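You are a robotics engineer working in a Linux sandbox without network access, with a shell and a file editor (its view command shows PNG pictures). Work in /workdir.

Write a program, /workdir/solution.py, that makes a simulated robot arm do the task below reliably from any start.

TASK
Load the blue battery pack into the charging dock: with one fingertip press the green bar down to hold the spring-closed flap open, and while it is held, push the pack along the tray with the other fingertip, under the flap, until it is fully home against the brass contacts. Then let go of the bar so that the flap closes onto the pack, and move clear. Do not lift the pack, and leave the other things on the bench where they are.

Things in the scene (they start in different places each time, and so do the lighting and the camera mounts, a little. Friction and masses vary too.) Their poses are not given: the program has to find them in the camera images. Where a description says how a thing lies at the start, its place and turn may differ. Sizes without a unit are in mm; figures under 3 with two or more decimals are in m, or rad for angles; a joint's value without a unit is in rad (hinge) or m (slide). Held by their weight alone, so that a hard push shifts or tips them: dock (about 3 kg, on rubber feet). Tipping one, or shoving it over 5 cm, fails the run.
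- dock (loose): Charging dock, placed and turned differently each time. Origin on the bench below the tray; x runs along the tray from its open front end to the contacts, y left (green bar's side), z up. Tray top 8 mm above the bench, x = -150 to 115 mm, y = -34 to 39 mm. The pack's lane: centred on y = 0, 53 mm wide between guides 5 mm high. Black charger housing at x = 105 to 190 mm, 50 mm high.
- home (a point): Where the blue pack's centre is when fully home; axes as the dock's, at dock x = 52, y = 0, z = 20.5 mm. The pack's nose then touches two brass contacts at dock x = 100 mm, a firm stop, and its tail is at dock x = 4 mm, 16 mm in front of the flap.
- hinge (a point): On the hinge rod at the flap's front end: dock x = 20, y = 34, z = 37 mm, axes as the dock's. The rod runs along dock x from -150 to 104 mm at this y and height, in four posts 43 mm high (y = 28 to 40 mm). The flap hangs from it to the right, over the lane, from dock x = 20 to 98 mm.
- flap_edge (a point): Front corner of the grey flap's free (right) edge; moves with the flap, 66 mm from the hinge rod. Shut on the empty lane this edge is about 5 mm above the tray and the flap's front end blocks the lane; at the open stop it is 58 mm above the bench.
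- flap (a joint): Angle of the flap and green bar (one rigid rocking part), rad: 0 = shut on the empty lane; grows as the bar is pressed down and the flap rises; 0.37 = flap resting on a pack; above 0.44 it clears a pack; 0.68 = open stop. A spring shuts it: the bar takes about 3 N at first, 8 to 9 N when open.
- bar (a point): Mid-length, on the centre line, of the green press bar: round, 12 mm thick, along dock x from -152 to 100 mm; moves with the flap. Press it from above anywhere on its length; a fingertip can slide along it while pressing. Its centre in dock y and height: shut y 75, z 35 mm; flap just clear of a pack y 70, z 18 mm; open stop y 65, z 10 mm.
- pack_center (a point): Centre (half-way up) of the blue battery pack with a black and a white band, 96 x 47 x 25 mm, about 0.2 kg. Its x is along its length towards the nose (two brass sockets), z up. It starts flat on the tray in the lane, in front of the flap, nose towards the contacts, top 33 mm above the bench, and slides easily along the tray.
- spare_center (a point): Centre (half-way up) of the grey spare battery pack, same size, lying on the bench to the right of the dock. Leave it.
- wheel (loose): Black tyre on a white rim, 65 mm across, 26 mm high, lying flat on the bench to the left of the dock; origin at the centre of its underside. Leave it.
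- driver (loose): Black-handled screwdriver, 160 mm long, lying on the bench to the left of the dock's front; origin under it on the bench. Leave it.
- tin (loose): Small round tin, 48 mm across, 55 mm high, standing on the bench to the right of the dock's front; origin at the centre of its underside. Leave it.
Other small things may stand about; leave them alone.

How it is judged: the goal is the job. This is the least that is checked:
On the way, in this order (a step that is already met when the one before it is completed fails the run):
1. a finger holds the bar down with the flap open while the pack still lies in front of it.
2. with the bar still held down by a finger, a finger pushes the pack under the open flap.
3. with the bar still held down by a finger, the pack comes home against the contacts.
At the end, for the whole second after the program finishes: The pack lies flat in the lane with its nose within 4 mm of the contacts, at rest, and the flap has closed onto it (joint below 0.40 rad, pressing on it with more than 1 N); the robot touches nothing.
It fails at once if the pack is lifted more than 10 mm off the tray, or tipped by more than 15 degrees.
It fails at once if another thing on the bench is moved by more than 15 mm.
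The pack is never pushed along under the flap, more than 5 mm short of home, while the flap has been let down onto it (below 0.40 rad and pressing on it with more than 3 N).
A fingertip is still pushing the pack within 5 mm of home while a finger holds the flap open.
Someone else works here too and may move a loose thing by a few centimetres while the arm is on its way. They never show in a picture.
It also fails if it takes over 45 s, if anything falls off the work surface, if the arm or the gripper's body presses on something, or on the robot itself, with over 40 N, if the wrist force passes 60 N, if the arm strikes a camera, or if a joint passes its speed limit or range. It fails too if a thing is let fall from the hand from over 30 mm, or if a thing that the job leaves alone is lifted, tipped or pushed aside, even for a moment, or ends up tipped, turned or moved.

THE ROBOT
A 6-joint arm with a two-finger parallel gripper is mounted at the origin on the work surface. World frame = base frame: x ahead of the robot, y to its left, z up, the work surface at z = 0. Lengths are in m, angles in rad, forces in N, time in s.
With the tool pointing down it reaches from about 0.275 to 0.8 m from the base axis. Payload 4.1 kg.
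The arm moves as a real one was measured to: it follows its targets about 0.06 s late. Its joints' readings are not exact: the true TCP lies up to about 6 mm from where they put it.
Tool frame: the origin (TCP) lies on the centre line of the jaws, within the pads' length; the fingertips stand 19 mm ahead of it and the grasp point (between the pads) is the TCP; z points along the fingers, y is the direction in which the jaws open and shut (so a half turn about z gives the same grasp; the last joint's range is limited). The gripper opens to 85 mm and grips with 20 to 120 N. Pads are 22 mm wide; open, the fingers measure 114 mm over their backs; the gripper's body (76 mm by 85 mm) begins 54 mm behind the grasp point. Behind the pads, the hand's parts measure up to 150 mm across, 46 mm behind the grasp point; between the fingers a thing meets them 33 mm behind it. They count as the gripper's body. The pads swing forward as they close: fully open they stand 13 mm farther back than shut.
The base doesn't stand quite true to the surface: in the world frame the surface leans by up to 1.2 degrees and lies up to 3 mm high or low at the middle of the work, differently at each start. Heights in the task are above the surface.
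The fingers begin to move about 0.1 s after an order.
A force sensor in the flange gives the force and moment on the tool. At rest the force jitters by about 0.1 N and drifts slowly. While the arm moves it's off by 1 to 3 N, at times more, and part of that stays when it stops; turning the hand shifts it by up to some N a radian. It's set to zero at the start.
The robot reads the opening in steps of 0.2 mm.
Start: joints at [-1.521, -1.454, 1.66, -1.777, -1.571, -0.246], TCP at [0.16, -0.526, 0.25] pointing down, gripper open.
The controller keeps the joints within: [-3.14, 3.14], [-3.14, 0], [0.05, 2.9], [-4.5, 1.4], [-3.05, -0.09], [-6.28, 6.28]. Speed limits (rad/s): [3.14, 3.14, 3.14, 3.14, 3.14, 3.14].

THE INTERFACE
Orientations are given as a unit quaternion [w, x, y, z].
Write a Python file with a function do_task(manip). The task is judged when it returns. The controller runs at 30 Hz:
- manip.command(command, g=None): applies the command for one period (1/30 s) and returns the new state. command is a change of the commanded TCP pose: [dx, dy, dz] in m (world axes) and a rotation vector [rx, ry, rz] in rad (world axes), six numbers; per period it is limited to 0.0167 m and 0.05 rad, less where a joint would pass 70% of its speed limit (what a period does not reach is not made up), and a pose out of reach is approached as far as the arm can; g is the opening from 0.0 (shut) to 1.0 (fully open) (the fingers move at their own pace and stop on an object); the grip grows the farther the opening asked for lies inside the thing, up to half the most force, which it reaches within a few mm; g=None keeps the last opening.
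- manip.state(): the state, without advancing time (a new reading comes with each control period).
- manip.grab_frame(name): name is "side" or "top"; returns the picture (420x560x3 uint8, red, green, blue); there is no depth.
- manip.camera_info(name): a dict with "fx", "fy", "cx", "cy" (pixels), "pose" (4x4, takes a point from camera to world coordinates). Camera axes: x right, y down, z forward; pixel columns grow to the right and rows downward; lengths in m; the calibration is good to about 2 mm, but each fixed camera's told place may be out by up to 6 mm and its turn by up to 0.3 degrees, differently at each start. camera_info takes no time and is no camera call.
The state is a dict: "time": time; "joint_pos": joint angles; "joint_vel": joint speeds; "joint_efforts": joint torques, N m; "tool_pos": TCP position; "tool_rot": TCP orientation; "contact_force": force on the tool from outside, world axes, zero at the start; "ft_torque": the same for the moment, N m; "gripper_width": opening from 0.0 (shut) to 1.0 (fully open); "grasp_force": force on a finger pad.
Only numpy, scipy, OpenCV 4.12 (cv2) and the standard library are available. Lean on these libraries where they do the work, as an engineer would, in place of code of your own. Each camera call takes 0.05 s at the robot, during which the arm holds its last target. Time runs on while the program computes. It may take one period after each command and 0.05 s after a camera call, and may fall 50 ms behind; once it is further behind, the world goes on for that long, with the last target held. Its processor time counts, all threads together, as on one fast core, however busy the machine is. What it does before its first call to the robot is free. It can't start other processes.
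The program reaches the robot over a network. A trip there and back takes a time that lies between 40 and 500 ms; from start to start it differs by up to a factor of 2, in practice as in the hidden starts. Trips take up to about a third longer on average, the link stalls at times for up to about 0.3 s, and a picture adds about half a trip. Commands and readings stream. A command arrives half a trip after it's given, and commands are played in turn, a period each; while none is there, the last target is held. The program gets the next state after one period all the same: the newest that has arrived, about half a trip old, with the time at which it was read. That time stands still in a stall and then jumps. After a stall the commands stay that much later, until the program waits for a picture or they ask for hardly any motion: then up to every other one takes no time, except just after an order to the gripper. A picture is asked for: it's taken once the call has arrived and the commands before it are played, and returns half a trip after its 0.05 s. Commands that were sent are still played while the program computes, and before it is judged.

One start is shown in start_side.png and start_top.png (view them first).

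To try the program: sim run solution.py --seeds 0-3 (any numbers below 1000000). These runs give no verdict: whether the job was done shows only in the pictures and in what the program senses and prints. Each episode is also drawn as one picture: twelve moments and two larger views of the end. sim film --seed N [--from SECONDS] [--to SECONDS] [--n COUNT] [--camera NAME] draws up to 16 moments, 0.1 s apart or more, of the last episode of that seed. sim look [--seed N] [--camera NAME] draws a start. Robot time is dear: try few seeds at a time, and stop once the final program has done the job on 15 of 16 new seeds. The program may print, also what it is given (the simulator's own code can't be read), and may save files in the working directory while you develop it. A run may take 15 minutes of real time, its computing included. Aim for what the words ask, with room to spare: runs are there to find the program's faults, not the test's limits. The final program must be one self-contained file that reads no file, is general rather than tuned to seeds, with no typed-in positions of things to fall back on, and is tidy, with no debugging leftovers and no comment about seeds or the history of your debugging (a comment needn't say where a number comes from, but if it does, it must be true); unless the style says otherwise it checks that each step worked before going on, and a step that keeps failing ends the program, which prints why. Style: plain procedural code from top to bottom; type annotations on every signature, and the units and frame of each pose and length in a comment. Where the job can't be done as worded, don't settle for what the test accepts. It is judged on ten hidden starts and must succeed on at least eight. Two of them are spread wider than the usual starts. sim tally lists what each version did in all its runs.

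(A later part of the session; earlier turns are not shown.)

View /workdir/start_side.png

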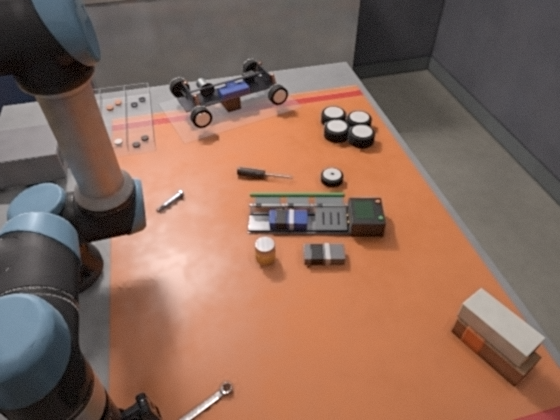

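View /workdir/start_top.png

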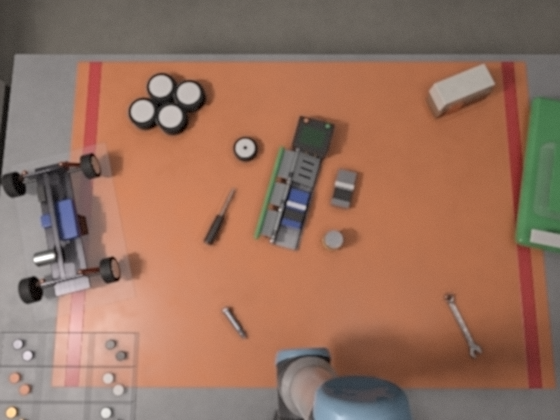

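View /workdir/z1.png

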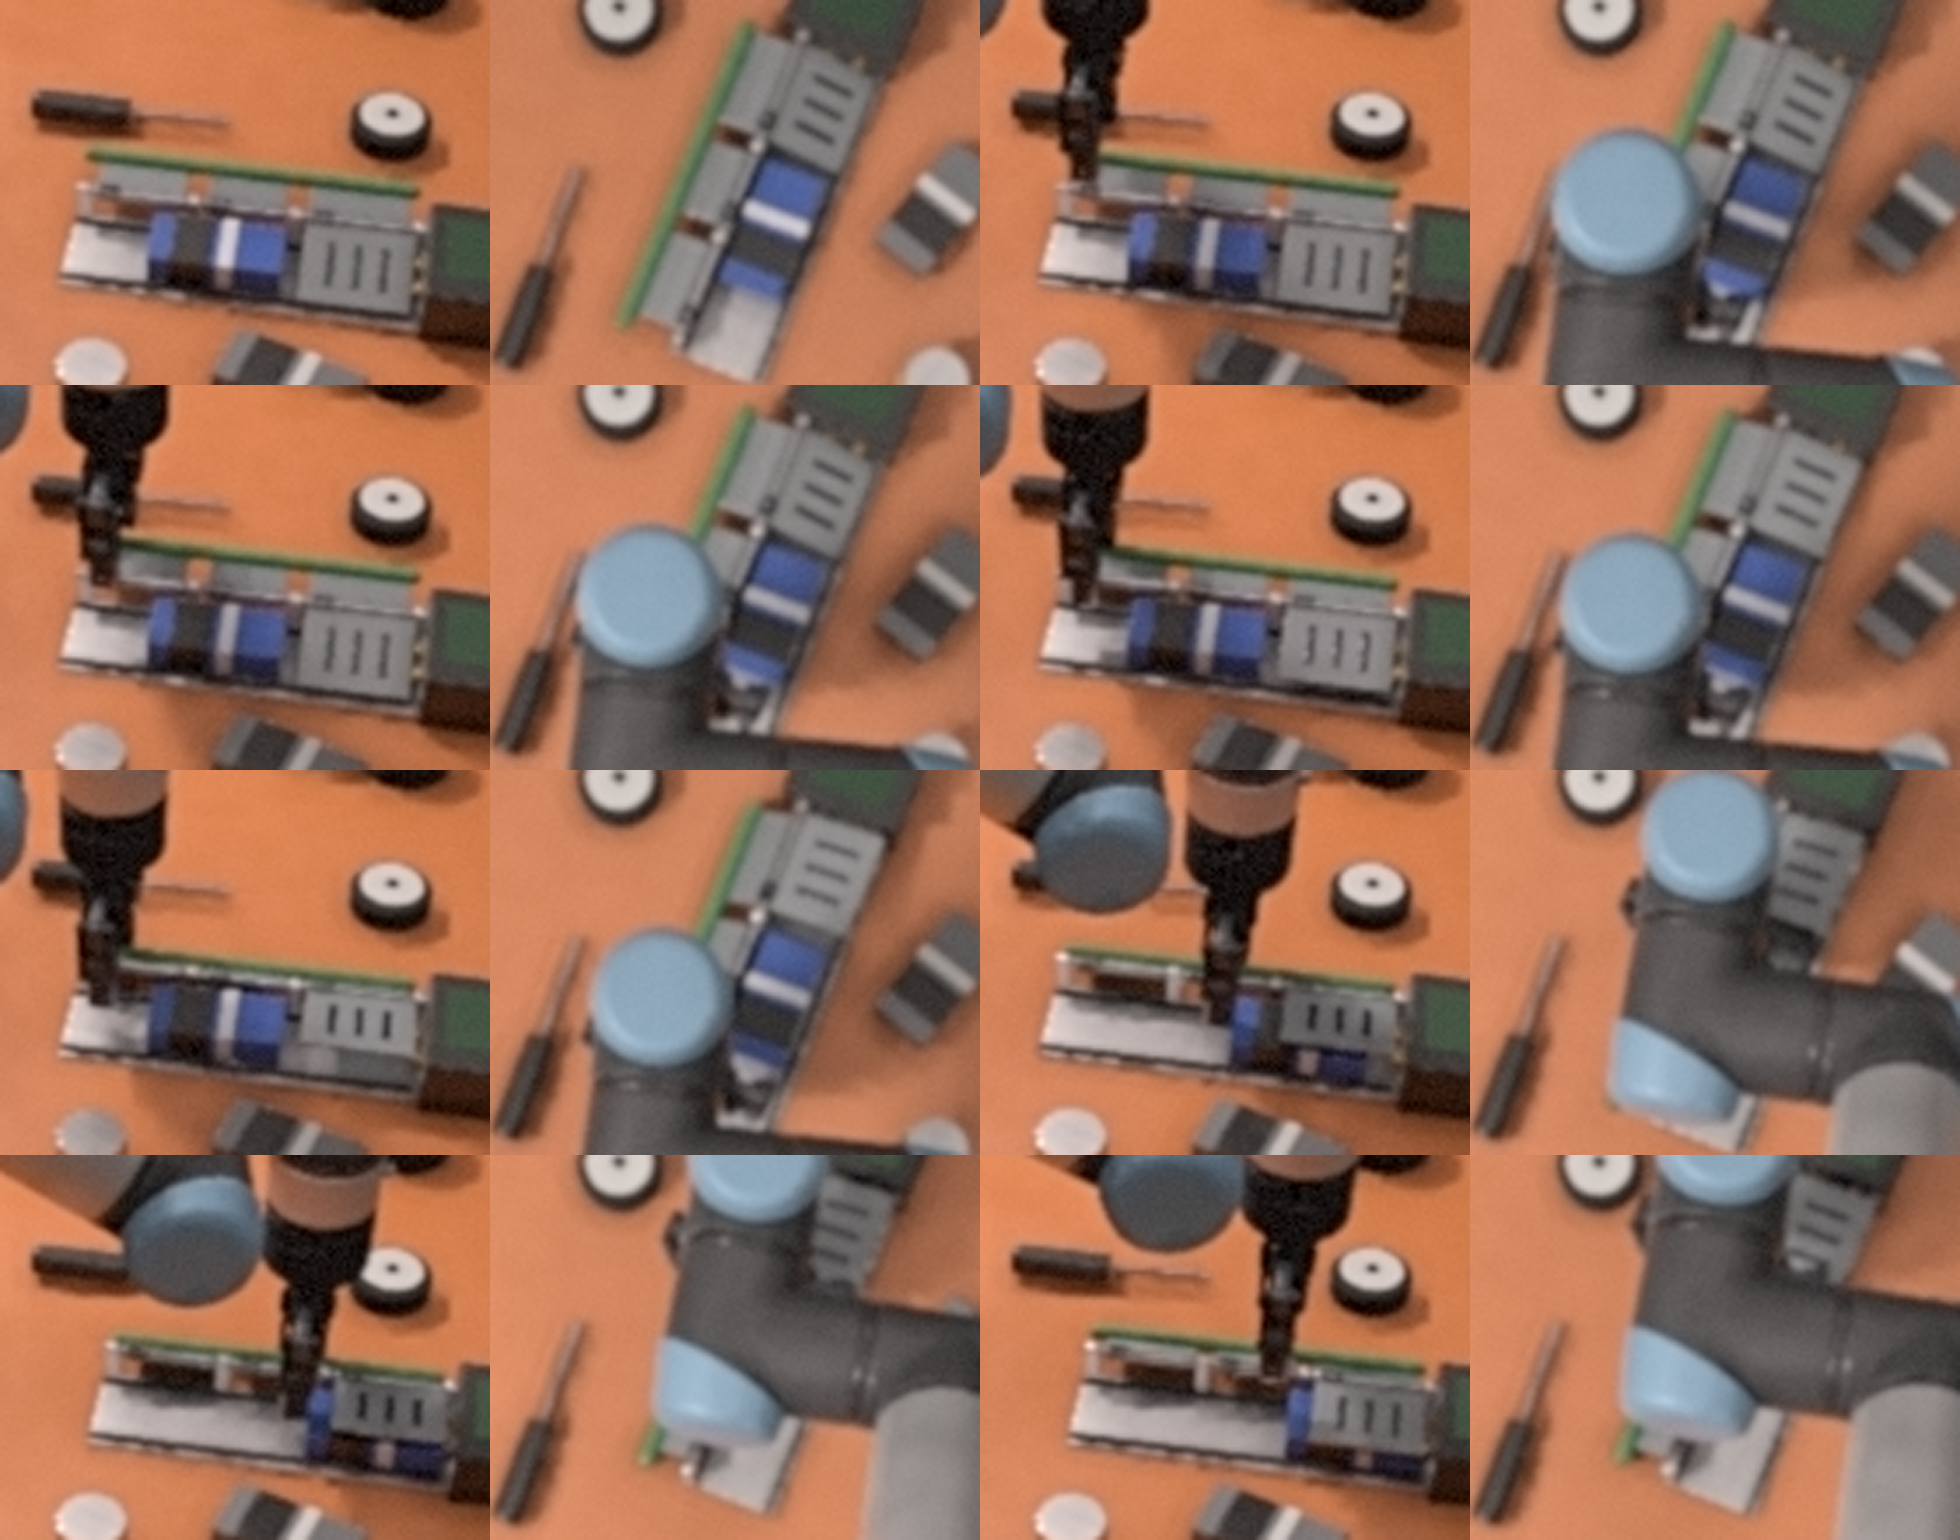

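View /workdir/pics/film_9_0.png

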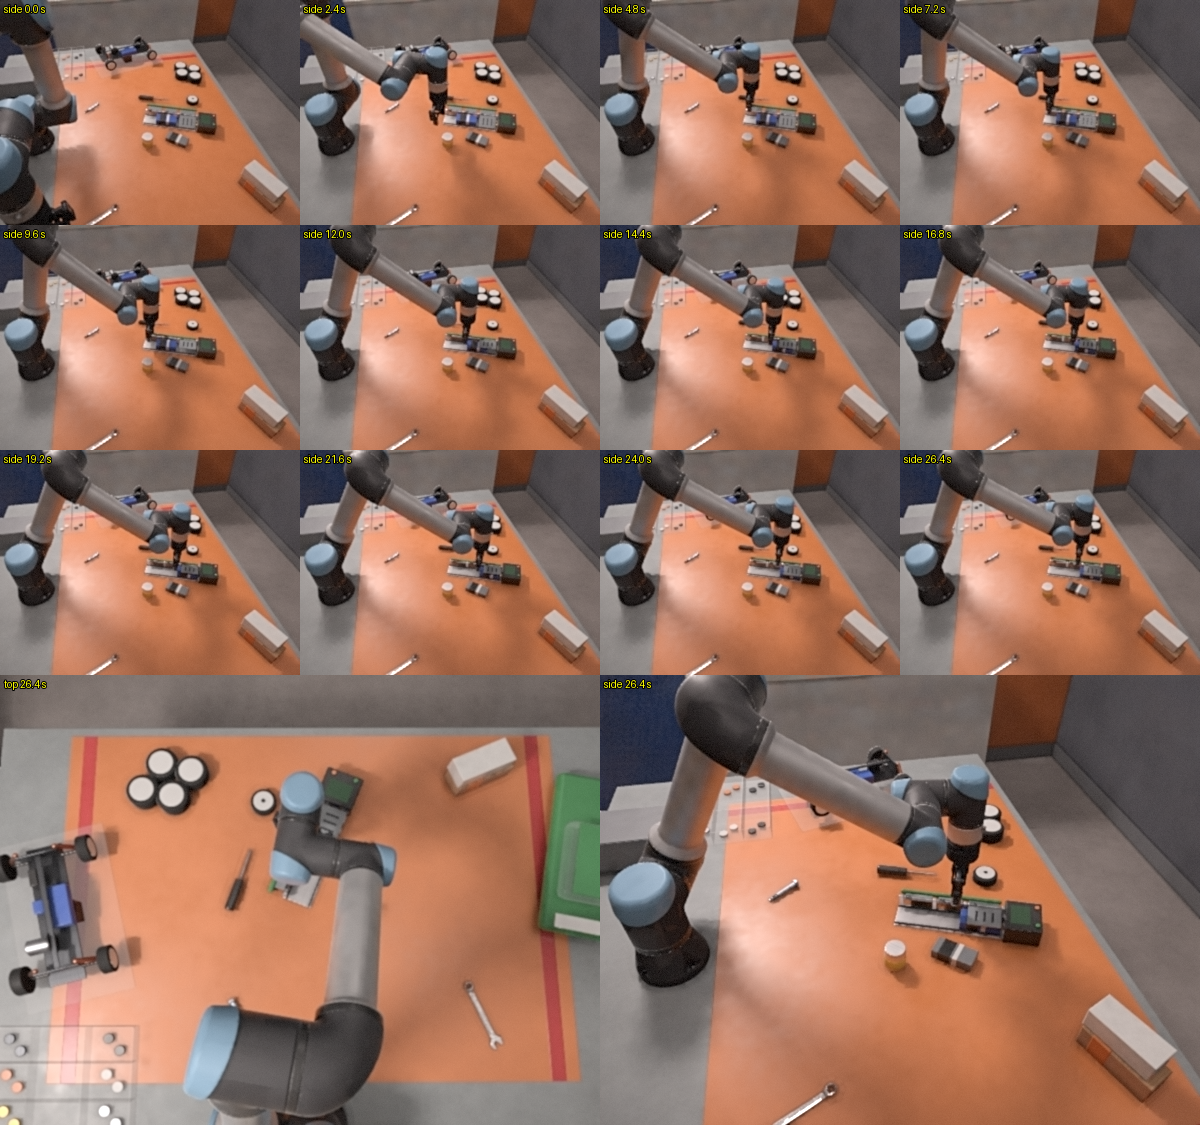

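```bash
cd /workdir; cat > solution.py <<'E'
"""Load the blue battery pack into the charging dock.

The cameras give the dock's pose to about a centimetre. Two light touches on
the sprung green bar refine it in the arm's own coordinates. One fingertip then
holds the bar down and slides along it while the other pushes the pack home.

Lengths are in m, angles in rad, forces in N, times in s. The world frame is the
robot's base frame. The dock frame has x along the lane towards the contacts,
y towards the green bar and z up from the bench. A "pose" is [x, y, z, yaw] in
the world frame. `hand` is always the commanded pose of the downward-pointing
TCP; the motion functions update it in place.
"""
from typing import Any, Callable

import cv2
import numpy as np
from scipy.spatial.transform import Rotation

RATE = 30.0  # Hz

# Dock and pack (m, dock frame, flap shut).
BAR_FRONT_X = -0.152
BAR_BACK_X = 0.100
BAR_Y = 0.075
BAR_Z = 0.035
BAR_RADIUS = 0.006
BAR_TOP_Z = BAR_Z + BAR_RADIUS
PACK_TOP_Z = 0.033
HOME_TAIL_X = 0.004

# Hand (m, tool frame).
FULL_OPENING = 0.085
PAD_WIDTH = 0.022
PAD_THICKNESS = 0.007
FEEL_OPENING = 0.003  # nearly shut, the pads not touching each other
FEEL_TIP = 0.019  # fingertips ahead of the TCP at that opening
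WORK_OPENING = 0.062  # one finger on the bar, the other in mid-lane
WORK_TIP = 0.014  # fingertips ahead of the TCP at that opening

# Feeling for the bar (m, dock frame).
FEEL_SIDE_X = -0.040  # where its outer side is felt
FEEL_END_X = -0.135  # where the feeling for its front end starts
FEEL_DEPTH = 0.003  # how far it is pressed down meanwhile

# Holding the flap open at about 0.56 rad, midway between clear and the stop
# (m, dock frame).
PRESS_DEPTH = 0.0215
PRESS_START_Y = 0.071 - WORK_OPENING / 2  # TCP as the finger meets the bar
PRESS_END_Y = 0.066 - WORK_OPENING / 2  # TCP with the bar down

# Forces (N).
TOUCH_FORCE = 0.4  # on the pads: they touch something
JAM_FORCE = 9.0  # at the wrist while feeling: this is not the sprung bar
HOLD_FORCE_MIN = 3.0  # at the wrist, upward: the bar is being held down
HOLD_FORCE_MAX = 16.0  # at the wrist, upward: something rigid is in the way
STOP_FORCE = 3.0  # on the pushing finger, over the pack's sliding friction

ATTEMPTS = 3


class StepFailed(Exception):
    """A step did not work; the message says why."""


# ------------------------------------------------------------------ geometry

def turn(yaw: float) -> np.ndarray:
    """Rotation matrix for `yaw` (rad) about z."""
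    return Rotation.from_euler("z", yaw).as_matrix()


def to_world(dock: np.ndarray, points: Any) -> np.ndarray:
    """Dock-frame points (m) in the world frame (m), given the dock's pose."""
    return np.asarray(points) @ turn(dock[3]).T + dock[:3]


def to_dock(dock: np.ndarray, point: np.ndarray) -> np.ndarray:
    """A world-frame point (m) in the dock frame (m), given the dock's pose."""
    return (point - dock[:3]) @ turn(dock[3])


def wrap(angle: float, period: float = 2 * np.pi) -> float:
    """`angle` (rad) brought within half a period of zero."""
    return (angle + period / 2) % period - period / 2


# -------------------------------------------------------------------- vision

def on_plane(camera: dict, pixels: np.ndarray, height: float) -> np.ndarray:
    """World points (m) where the rays of `pixels` meet world z = `height` (m)."""
    pose = np.asarray(camera["pose"])  # camera to world, m
    flat = (pixels - [camera["cx"], camera["cy"]]) / [camera["fx"], camera["fy"]]
    rays = np.c_[flat, np.ones(len(flat))] @ pose[:3, :3].T
    return pose[:3, 3] + rays * (height - pose[2, 3]) / rays[:, 2:]


def plan_view(image: np.ndarray, camera: dict, dock: np.ndarray,
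              xs: np.ndarray, ys: np.ndarray, z: float) -> np.ndarray:
    """`image` sampled on the grid ys by xs at height z (m, dock frame)."""
    pose = np.asarray(camera["pose"])  # camera to world, m
    grid = np.stack(np.broadcast_arrays(xs, ys[:, None], z), axis=-1)
    seen = (to_world(dock, grid) - pose[:3, 3]) @ pose[:3, :3]  # m, camera frame
    cols = camera["fx"] * seen[..., 0] / seen[..., 2] + camera["cx"]
    rows = camera["fy"] * seen[..., 1] / seen[..., 2] + camera["cy"]
    return cv2.remap(image, np.float32(cols), np.float32(rows), cv2.INTER_LINEAR)


def find_tail(image: np.ndarray, camera: dict, dock: np.ndarray) -> float | None:
    """Dock x (m) of the blue pack's tail; None if the lane shows no blue."""
    xs = np.arange(-0.160, 0.030, 0.001)  # m, dock frame
    ys = np.arange(-0.020, 0.020, 0.002)  # m, dock frame
    lane = np.float32(plan_view(image, camera, dock, xs, ys, PACK_TOP_Z))
    blue = (lane[..., 2] - lane[..., :2].max(axis=-1)).mean(axis=0)
    blue -= max(np.percentile(blue, 20), 0.0)
    if blue.max() < 10:
        return None
    return float(xs[np.argmax(blue > 0.4 * blue.max())])


def fit_bar(green: np.ndarray, camera: dict, dock: np.ndarray) -> np.ndarray | None:
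    """Refine a rough dock pose from the bar's centre line and its back end."""
    xs = np.arange(BAR_FRONT_X, BAR_BACK_X + 0.025, 0.001)  # m, dock frame
    ys = np.arange(-0.014, 0.0141, 0.0005)  # m, across the bar
    for _ in range(3):
        strip = plan_view(green, camera, dock, xs, BAR_Y + ys, BAR_Z)
        ridge = strip.max(axis=0)
        level = np.median(ridge)
        lit = ridge > 0.5 * level
        if level < 10 or lit.sum() < 170:
            return None
        weight = np.clip(strip[:, lit] - 0.5 * ridge[lit], 0, None)
        centres = np.c_[xs[lit], ys @ weight / weight.sum(axis=0)] * 1000  # mm
        dx, dy, x0, y0 = cv2.fitLine(np.float32(centres), cv2.DIST_HUBER,
                                     0.3, 0.01, 0.001).ravel()
        end_x = xs[lit][-1] + 0.002  # m; the rounded end fades early
        end_y = BAR_Y + y0 / 1000 + dy / dx * (end_x - x0 / 1000)  # m
        end = to_world(dock, [end_x, end_y, 0.0])  # m, world, on the bench
        yaw = dock[3] + np.arctan(dy / dx)
        dock = np.r_[end - turn(yaw) @ [BAR_BACK_X, BAR_Y, 0.0], yaw]
    return dock


def find_dock(image: np.ndarray, camera: dict) -> tuple[np.ndarray, float] | None:
    """The dock's pose and the dock x (m) of the pack's tail in one picture."""
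    # These weights cancel both grey and the orange mat; the top-hat keeps thin things.
    green = np.float32(image) @ np.float32([-0.4, 1.0, -0.6])
    green = cv2.morphologyEx(green, cv2.MORPH_TOPHAT, np.ones((13, 13), np.uint8))
    mask = np.uint8((green > 15) & (image[..., 1] > image[..., 2]))
    lines = cv2.HoughLinesP(mask, 1, np.pi / 360, 35, minLineLength=45, maxLineGap=15)
    if lines is None:
        return None
    length = BAR_BACK_X - BAR_FRONT_X  # m
    segments = [on_plane(camera, line.reshape(2, 2), BAR_Z) for line in lines]  # m, world
    segments.sort(key=lambda ends: abs(np.linalg.norm(ends[1] - ends[0]) - length))
    for ends in segments[:8]:
        for front, back in (ends, ends[::-1]):  # the right way round has the pack in the lane
            yaw = np.arctan2(back[1] - front[1], back[0] - front[0])
            rough = np.r_[back - turn(yaw) @ [BAR_BACK_X, BAR_Y, BAR_Z], yaw]
            dock = fit_bar(green, camera, rough)
            tail = None if dock is None else find_tail(image, camera, dock)
            if tail is not None:
                return dock, tail
    return None


def look(manip: Any, name: str) -> tuple[np.ndarray, float]:
    """The dock's pose and the pack tail's dock x (m) as camera `name` sees them."""
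    for _ in range(ATTEMPTS):
        found = find_dock(manip.grab_frame(name), manip.camera_info(name))
        if found is not None:
            return found
    raise StepFailed(f"the {name} camera does not show the dock with the pack in it")


def has_moved(before: np.ndarray, after: np.ndarray) -> bool:
    """Whether two dock poses from one camera differ by more than its noise."""
    return bool(np.linalg.norm(after[:3] - before[:3]) > 0.004
                or abs(wrap(after[3] - before[3])) > 0.02)


# -------------------------------------------------------------------- motion

def read_hand(manip: Any) -> np.ndarray:
    """The TCP's pose as the joints report it."""
    state = manip.state()
    x_axis = Rotation.from_quat(state["tool_rot"], scalar_first=True).apply([1, 0, 0])
    return np.r_[state["tool_pos"], np.arctan2(x_axis[1], x_axis[0])]


def step(manip: Any, hand: np.ndarray, pose: np.ndarray,
         opening: float | None = None) -> dict:
    """Command the TCP to `pose` for one period; `opening` is in m."""
    change = pose - hand
    hand[:] = pose
    return manip.command([*change[:3], 0.0, 0.0, change[3]],
                         None if opening is None else opening / FULL_OPENING)


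def settle(manip: Any, hand: np.ndarray) -> None:
    """Hold the target until fresh readings show the arm at rest near it."""
    last, quiet = manip.state(), 0
    for _ in range(int(1.5 * RATE)):
        state = step(manip, hand, hand)
        if state["time"] > last["time"]:
            position = np.asarray(state["tool_pos"])  # m, world
            still = np.linalg.norm(position - last["tool_pos"]) < 0.0002
            near = np.linalg.norm(position - hand[:3]) < 0.0015
            quiet = quiet + 1 if still and near else 0
        if quiet >= 2:
            return
        last = state


def ease(seconds: float) -> np.ndarray:
    """Fractions of a move, one per period, starting and ending at rest."""
    u = np.linspace(0, 1, int(np.ceil(seconds * RATE)) + 1)[1:]
    return u * u * (3 - 2 * u)


def move(manip: Any, hand: np.ndarray, point: np.ndarray, speed: float = 0.15,
         yaw: float | None = None, opening: float | None = None) -> None:
    """Go straight to `point` (m, world) at a mean `speed` (m/s); opening in m."""
    start = hand.copy()
    change = np.r_[point - start[:3], 0.0 if yaw is None else wrap(yaw - start[3], np.pi)]
    for u in ease(max(np.linalg.norm(change[:3]) / speed, abs(change[3]) / 0.95, 0.3)):
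        step(manip, hand, start + u * change, opening)


def swing(manip: Any, hand: np.ndarray, point: np.ndarray, yaw: float,
          opening: float) -> None:
    """Go round the base to `point` (m, world) and `yaw` (rad); opening in m."""
    start = np.r_[np.hypot(*hand[:2]), np.arctan2(hand[1], hand[0]), hand[2:]]
    goal = np.r_[np.hypot(*point[:2]), np.arctan2(point[1], point[0]), point[2],
                 hand[3] + wrap(yaw - hand[3], np.pi)]
    seconds = max(np.linalg.norm(point - hand[:3]) / 0.25, abs(goal[3] - start[3]) / 0.95, 0.3)
    for u in ease(seconds):
        radius, bearing, z, heading = start + u * (goal - start)
        pose = np.array([radius * np.cos(bearing), radius * np.sin(bearing), z, heading])
        step(manip, hand, pose, opening)


def move_until(manip: Any, hand: np.ndarray, point: np.ndarray, speed: float,
               event: Callable[[dict], bool]) -> np.ndarray | None:
    """Go towards `point` (m, world) at `speed` (m/s) until `event` is true.

    Returns where the TCP was when it happened (m, world), or None. The target
    never runs far ahead of the last reading, so a slow link adds no overshoot.
    """
    lead = 0.0007 + 0.2 * speed  # m
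    before = np.asarray(manip.state()["tool_pos"])  # m, world
    periods = int((3 * np.linalg.norm(point - hand[:3]) / speed + 2.0) * RATE)
    for _ in range(periods):
        rest = point - hand[:3]  # m, world
        distance = np.linalg.norm(rest)
        direction = rest / max(distance, 1e-9)
        room = lead - (hand[:3] - before) @ direction
        advance = max(min(speed / RATE, distance, room), 0.0)
        state = step(manip, hand, hand + np.r_[advance * direction, 0.0])
        position = np.asarray(state["tool_pos"])  # m, world
        if event(state):
            return (before + position) / 2
        if distance < 1e-6 and np.linalg.norm(position - point) < 0.0012:
            return None
        before = position
    raise StepFailed("the arm does not follow its target")


def rise(manip: Any, hand: np.ndarray, z: float) -> None:
    """Go straight up to world height `z` (m), unless already above it."""
    if hand[2] < z:
        move(manip, hand, np.r_[hand[:2], z])


# --------------------------------------------------------------------- touch

def wrench(state: dict, dock: np.ndarray) -> np.ndarray:
    """Force (N) and moment (N m) on the tool, along the dock's axes."""
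    return (np.array([state["contact_force"], state["ft_torque"]]) @ turn(dock[3])).ravel()


def tare(manip: Any, hand: np.ndarray, dock: np.ndarray) -> np.ndarray:
    """Let the arm come to rest and return its mean wrench (dock axes)."""
    settle(manip, hand)
    return np.mean([wrench(step(manip, hand, hand), dock) for _ in range(4)], axis=0)


def land(manip: Any, hand: np.ndarray, dock: np.ndarray, zero: np.ndarray,
         reach: float) -> np.ndarray | None:
    """Go down at most `reach` (m); return the TCP at first touch (m, dock frame)."""
    touch = move_until(manip, hand, hand[:3] - [0, 0, reach], 0.014,
                       lambda s: s["grasp_force"] > TOUCH_FORCE
                       or (wrench(s, dock) - zero)[2] > JAM_FORCE / 2)
    return None if touch is None else to_dock(dock, touch)


def slide_off(manip: Any, hand: np.ndarray, dock: np.ndarray, zero: np.ndarray,
              touch: np.ndarray, stroke: np.ndarray) -> np.ndarray | None:
    """Press the bar lightly at `touch` and slide by `stroke` (both m, dock frame).

    Returns the TCP (m, dock frame) where the bar slips out from under the
    fingertips; None if it does not, or if the fingers meet something rigid.
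    """
    def jammed(state: dict) -> bool:
        return bool(np.linalg.norm((wrench(state, dock) - zero)[:3]) > JAM_FORCE)

    start = touch - [0, 0, FEEL_DEPTH]  # m, dock frame
    if move_until(manip, hand, to_world(dock, start), 0.014, jammed) is not None:
        return None
    free = move_until(manip, hand, to_world(dock, start + stroke), 0.016,
                      lambda s: s["grasp_force"] < TOUCH_FORCE / 2 or jammed(s))
    return None if free is None or jammed(manip.state()) else to_dock(dock, free)


def feel_side(manip: Any, hand: np.ndarray, dock: np.ndarray) -> np.ndarray:
    """Correct the dock's pose across the lane and in height, by touching the bar.

    The hand starts above the bar, nearly shut, with the pads' width across it.
    """
    overhang = PAD_WIDTH / 2 + np.sqrt(BAR_RADIUS**2 - (BAR_RADIUS - FEEL_DEPTH)**2)  # m
    hover = to_dock(dock, hand[:3])  # m, dock frame
    for _ in range(ATTEMPTS):
        zero = tare(manip, hand, dock)
        touch = land(manip, hand, dock, zero, hover[2] - (BAR_TOP_Z + FEEL_TIP - 0.012))
        if touch is None:  # came down outside the bar
            hover[1] -= 0.014
        elif (free := slide_off(manip, hand, dock, zero, touch, np.array([0, 0.032, 0]))) is None:
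            hover[1] += 0.012  # came down on the plate inside the bar
        elif abs(free[1] - overhang - touch[1]) > PAD_WIDTH / 2:  # on the bar's shoulder
            hover[1] = free[1] - overhang
        else:
            error = [0.0, free[1] - overhang - BAR_Y, touch[2] - FEEL_TIP - BAR_TOP_Z]
            return np.r_[to_world(dock, error), dock[3]]
        rise(manip, hand, dock[2] + hover[2])
        move(manip, hand, to_world(dock, hover))
    raise StepFailed("the fingers do not find the green bar")


def feel_end(manip: Any, hand: np.ndarray, dock: np.ndarray) -> tuple[np.ndarray, float]:
    """Correct the dock's pose along the lane, by touching the bar's front end.

    Also returns the bench's slope along the lane (m per m).
    """
    hover_z = BAR_TOP_Z + FEEL_TIP + 0.008  # m, dock frame
    rise(manip, hand, dock[2] + hover_z)
    move(manip, hand, to_world(dock, [FEEL_END_X, BAR_Y, hover_z]))
    zero = tare(manip, hand, dock)
    touch = land(manip, hand, dock, zero, 0.014)
    if touch is None:
        raise StepFailed("the bar's front part is not where it was seen")
    free = slide_off(manip, hand, dock, zero, touch, np.array([-0.048, 0, 0]))
    if free is None:
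        raise StepFailed("the fingers do not find the bar's front end")
    slope = (touch[2] - FEEL_TIP - BAR_TOP_Z) / (FEEL_END_X - FEEL_SIDE_X)
    error_x = free[0] + FEEL_OPENING / 2 + PAD_THICKNESS - BAR_FRONT_X  # m, dock frame
    return np.r_[to_world(dock, [error_x, 0, 0]), dock[3]], float(np.clip(slope, -0.03, 0.03))


# ----------------------------------------------------------------- the steps

def hover_over_lane(manip: Any, hand: np.ndarray, dock: np.ndarray, x: float) -> None:
    """Bring the open fingers above the bar and the lane at dock `x` (m)."""
    rise(manip, hand, dock[2] + BAR_TOP_Z + FEEL_TIP + 0.012)
    move(manip, hand, to_world(dock, [x, PRESS_START_Y, BAR_TOP_Z + FEEL_TIP + 0.012]),
         yaw=dock[3], opening=WORK_OPENING)
    move(manip, hand, to_world(dock, [x, PRESS_START_Y, BAR_TOP_Z + WORK_TIP + 0.008]))


def locate(manip: Any, hand: np.ndarray) -> tuple[np.ndarray, float, np.ndarray]:
    """Find the dock by sight and touch, and end hovering behind the pack.

    Returns the dock's pose for the arm, its slope (m per m) and its pose for
    the side camera. That camera, which the arm does not block, tells whether
    somebody has moved the dock meanwhile.
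    """
    from_top, _ = look(manip, "top")
    seen, _ = look(manip, "side")
    offset = (from_top - seen) * [0.7, 0.7, 0.0, 0.0]  # side camera's pose to best guess
    offset[3] = wrap(from_top[3] - seen[3])
    hover = np.array([FEEL_SIDE_X, BAR_Y, BAR_TOP_Z + FEEL_TIP + 0.016])  # m, dock frame
    dock = seen + offset
    swing(manip, hand, to_world(dock, hover + [0, 0, 0.05]), dock[3] + np.pi / 2, FEEL_OPENING)
    settle(manip, hand)
    hand[:] = read_hand(manip)

    for _ in range(ATTEMPTS + 1):
        dock = seen + offset
        rise(manip, hand, hover[2])
        move(manip, hand, to_world(dock, hover), yaw=dock[3] + np.pi / 2, opening=FEEL_OPENING)
        now, tail = look(manip, "side")
        problem = "the dock has been moved"
        if not has_moved(seen, now):
            try:
                dock = feel_side(manip, hand, dock)
                dock, slope = feel_end(manip, hand, dock)
                start_x = max(tail - PAD_WIDTH / 2 - 0.010, BAR_FRONT_X + 0.004)  # m, dock frame
                hover_over_lane(manip, hand, dock, start_x)
                now, _ = look(manip, "side")
                if not has_moved(seen, now):
                    return dock, slope, now
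            except StepFailed as failure:
                problem = str(failure)
        print(f"Locating again: {problem}.")
        seen = now
    raise StepFailed(problem)


def press_bar(manip: Any, hand: np.ndarray, dock: np.ndarray, zero: np.ndarray) -> None:
    """Press the bar down, following it inwards, and check that it is held."""
    def blocked(state: dict) -> bool:
        return bool((wrench(state, dock) - zero)[2] > HOLD_FORCE_MAX)

    touch = land(manip, hand, dock, zero, 0.015)  # m, dock frame
    if touch is None:
        raise StepFailed("the finger missed the bar")
    for y, depth in ((PRESS_START_Y, 0.4 * PRESS_DEPTH), (PRESS_END_Y, PRESS_DEPTH)):
        point = to_world(dock, [touch[0], y, touch[2] - depth])  # m, world
        if move_until(manip, hand, point, 0.018, blocked) is not None:
            raise StepFailed("something rigid stopped the fingers on their way down")
    if (tare(manip, hand, dock) - zero)[2] < HOLD_FORCE_MIN:
        raise StepFailed("the finger slipped off the bar")


def push_home(manip: Any, hand: np.ndarray, dock: np.ndarray, slope: float,
              zero: np.ndarray) -> None:
    """Slide along the held bar, pushing the pack until it meets the contacts."""
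    def push_force(load: np.ndarray) -> float:
        # The two fingers' drags add up in the force and oppose in the moment
        # about z, which separates the pack's push from the bar's friction.
        lever = (WORK_OPENING + PAD_THICKNESS) / 2  # m, tool frame
        return float(-(load[0] + load[5] / lever) / 2)

    def slipped(state: dict) -> bool:
        return bool(state["grasp_force"] < 2 * TOUCH_FORCE)

    def stopped_by(force: float) -> Callable[[dict], bool]:
        return lambda s: slipped(s) or push_force(wrench(s, dock) - zero) > force

    def lane_point(x: float) -> np.ndarray:  # dock x (m) to TCP (m, world)
        return to_world(dock, start + (x - start[0]) * np.array([1.0, 0.0, slope]))

    start = to_dock(dock, hand[:3])  # m, dock frame
    home_x = HOME_TAIL_X - PAD_WIDTH / 2  # m, dock frame, TCP with the pack home
    stop = move_until(manip, hand, lane_point(home_x - 0.006), 0.030, stopped_by(2 * STOP_FORCE))
    if stop is None:
        sliding = np.clip(push_force(tare(manip, hand, dock) - zero), 0.0, STOP_FORCE)
        stop = move_until(manip, hand, lane_point(home_x + 0.006), 0.0025,
                          stopped_by(sliding + STOP_FORCE))
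    if slipped(manip.state()):
        raise StepFailed("the finger slipped off the bar")
    if stop is None:
        raise StepFailed("the pack did not meet the contacts")
    short = home_x - to_dock(dock, stop)[0]  # m, along the lane
    if short > 0.005:
        raise StepFailed(f"the pack jammed {short * 1000:.0f} mm short of home")
    print(f"The pack met the contacts {-short * 1000:+.1f} mm from where they were expected.")


def let_go(manip: Any, hand: np.ndarray, dock: np.ndarray) -> None:
    """Back away from the pack, then let the bar up gently."""
    x, _, z = to_dock(dock, hand[:3]) - [0.004, 0, 0]  # m, dock frame
    move(manip, hand, to_world(dock, [x, PRESS_END_Y, z]), speed=0.012)
    move(manip, hand, to_world(dock, [x, PRESS_START_Y, z + PRESS_DEPTH + 0.006]), speed=0.025)


def load_pack(manip: Any, hand: np.ndarray, dock: np.ndarray, slope: float) -> None:
    """Open the flap, push the pack home and let go; try again if that fails."""
    for _ in range(ATTEMPTS - 1):
        zero = tare(manip, hand, dock)
        try:
            press_bar(manip, hand, dock, zero)
            push_home(manip, hand, dock, slope, zero)
        except StepFailed as failure:
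            problem = str(failure)
            print(f"Backing off: {problem}.")
            let_go(manip, hand, dock)
            x = max(to_dock(dock, hand[:3])[0] - 0.006, BAR_FRONT_X)  # m, dock frame
            hover_over_lane(manip, hand, dock, x)
        else:
            let_go(manip, hand, dock)
            return
    raise StepFailed(problem)


def check_home(manip: Any, seen: np.ndarray) -> None:
    """Check that the pack is home; `seen` is the dock's pose for the side camera."""
    tail = find_tail(manip.grab_frame("side"), manip.camera_info("side"), seen)  # m, dock frame
    if tail is None or abs(tail - HOME_TAIL_X) > 0.008:
        raise StepFailed("the side camera does not show the pack at home")


def do_task(manip: Any) -> None:
    """Load the pack into the dock, or stop clear of it and print why not."""
    hand = read_hand(manip)
    clear_z = 0.15  # m, world
    try:
        dock, slope, seen = locate(manip, hand)
        load_pack(manip, hand, dock, slope)
        rise(manip, hand, clear_z)
        check_home(manip, seen)
        print("The pack is home and the hand is clear.")
    except StepFailed as failure:
        print(f"Stopped: {failure}.")
        rise(manip, hand, clear_z)
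    settle(manip, hand)
E
cat > tv.py <<'E'
import pickle,glob,time,numpy as np,solution as S
np.set_printoptions(precision=4,suppress=True)
for f in sorted(glob.glob('data/g*.pkl')):
    d=pickle.load(open(f,'rb'))
    for k in('top','side'):
        t=time.time();r=S.find_dock(d[k],d[k+'_i']);print(k,r,'%.3f'%(time.time()-t))
d=pickle.load(open('data/e1.pkl','rb'))
for tag,p,s in d['pics']:print(tag,S.find_dock(p['side'],d['cams']['side']))
E
python3 tv.py
```

```text
top (array([ 0.588 ,  0.0623, -0.    ,  0.3578]), -0.10099999999999995) 0.013
side (array([ 0.5939,  0.0464, -0.    ,  0.3553]), -0.10799999999999996) 0.005
top (array([ 0.5502, -0.0011, -0.    ,  0.066 ]), -0.11099999999999996) 0.007
side (array([ 0.5505, -0.0035,  0.    ,  0.0988]), -0.11299999999999996) 0.004
top (array([ 0.5978,  0.0927, -0.    , -0.2135]), -0.10699999999999996) 0.006
side (array([ 0.5974,  0.1033,  0.    , -0.192 ]), -0.10599999999999996) 0.004
top (array([ 0.545 ,  0.0071, -0.    , -0.3413]), -0.09599999999999995) 0.004
side (array([ 0.5455,  0.0084,  0.    , -0.3304]), -0.09199999999999994) 0.004
top (array([ 0.5697, -0.0014, -0.    , -0.3257]), -0.09899999999999995) 0.004
side (array([ 0.5669,  0.0027,  0.    , -0.304 ]), -0.09199999999999994) 0.004
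top (array([ 0.541 ,  0.1683, -0.    , -0.1746]), -0.11099999999999996) 0.005
side (array([ 0.5412,  0.1764,  0.    , -0.1475]), -0.11099999999999996) 0.005
top (array([ 0.4922,  0.0483, -0.    , -0.0977]), -0.08499999999999994) 0.004
side (array([ 0.4967,  0.0582,  0.    , -0.096 ]), -0.08499999999999994) 0.005
top (array([ 0.6361, -0.0093, -0.    , -0.39  ]), -0.09299999999999994) 0.005
side (array([ 0.6277, -0.0082,  0.    , -0.3792]), -0.08799999999999994) 0.004
start (array([ 0.6277, -0.0082,  0.    , -0.3792]), -0.08799999999999994)
hover (array([ 0.6291, -0.0087,  0.    , -0.3774]), -0.08999999999999994)
low (array([ 0.6298, -0.0092,  0.    , -0.3726]), -0.08999999999999994)
p1 (array([ 0.6263, -0.0166,  0.    , -0.373 ]), -0.08899999999999994)
p2 (array([ 0.6153, -0.0322,  0.    , -0.3722]), -0.08199999999999993)
s1 (array([ 0.615 , -0.0344, -0.    , -0.3799]), -0.010999999999999871)
home None
end (array([ 0.6381, -0.0354, -0.    , -0.3824]), 0.005000000000000143)
```

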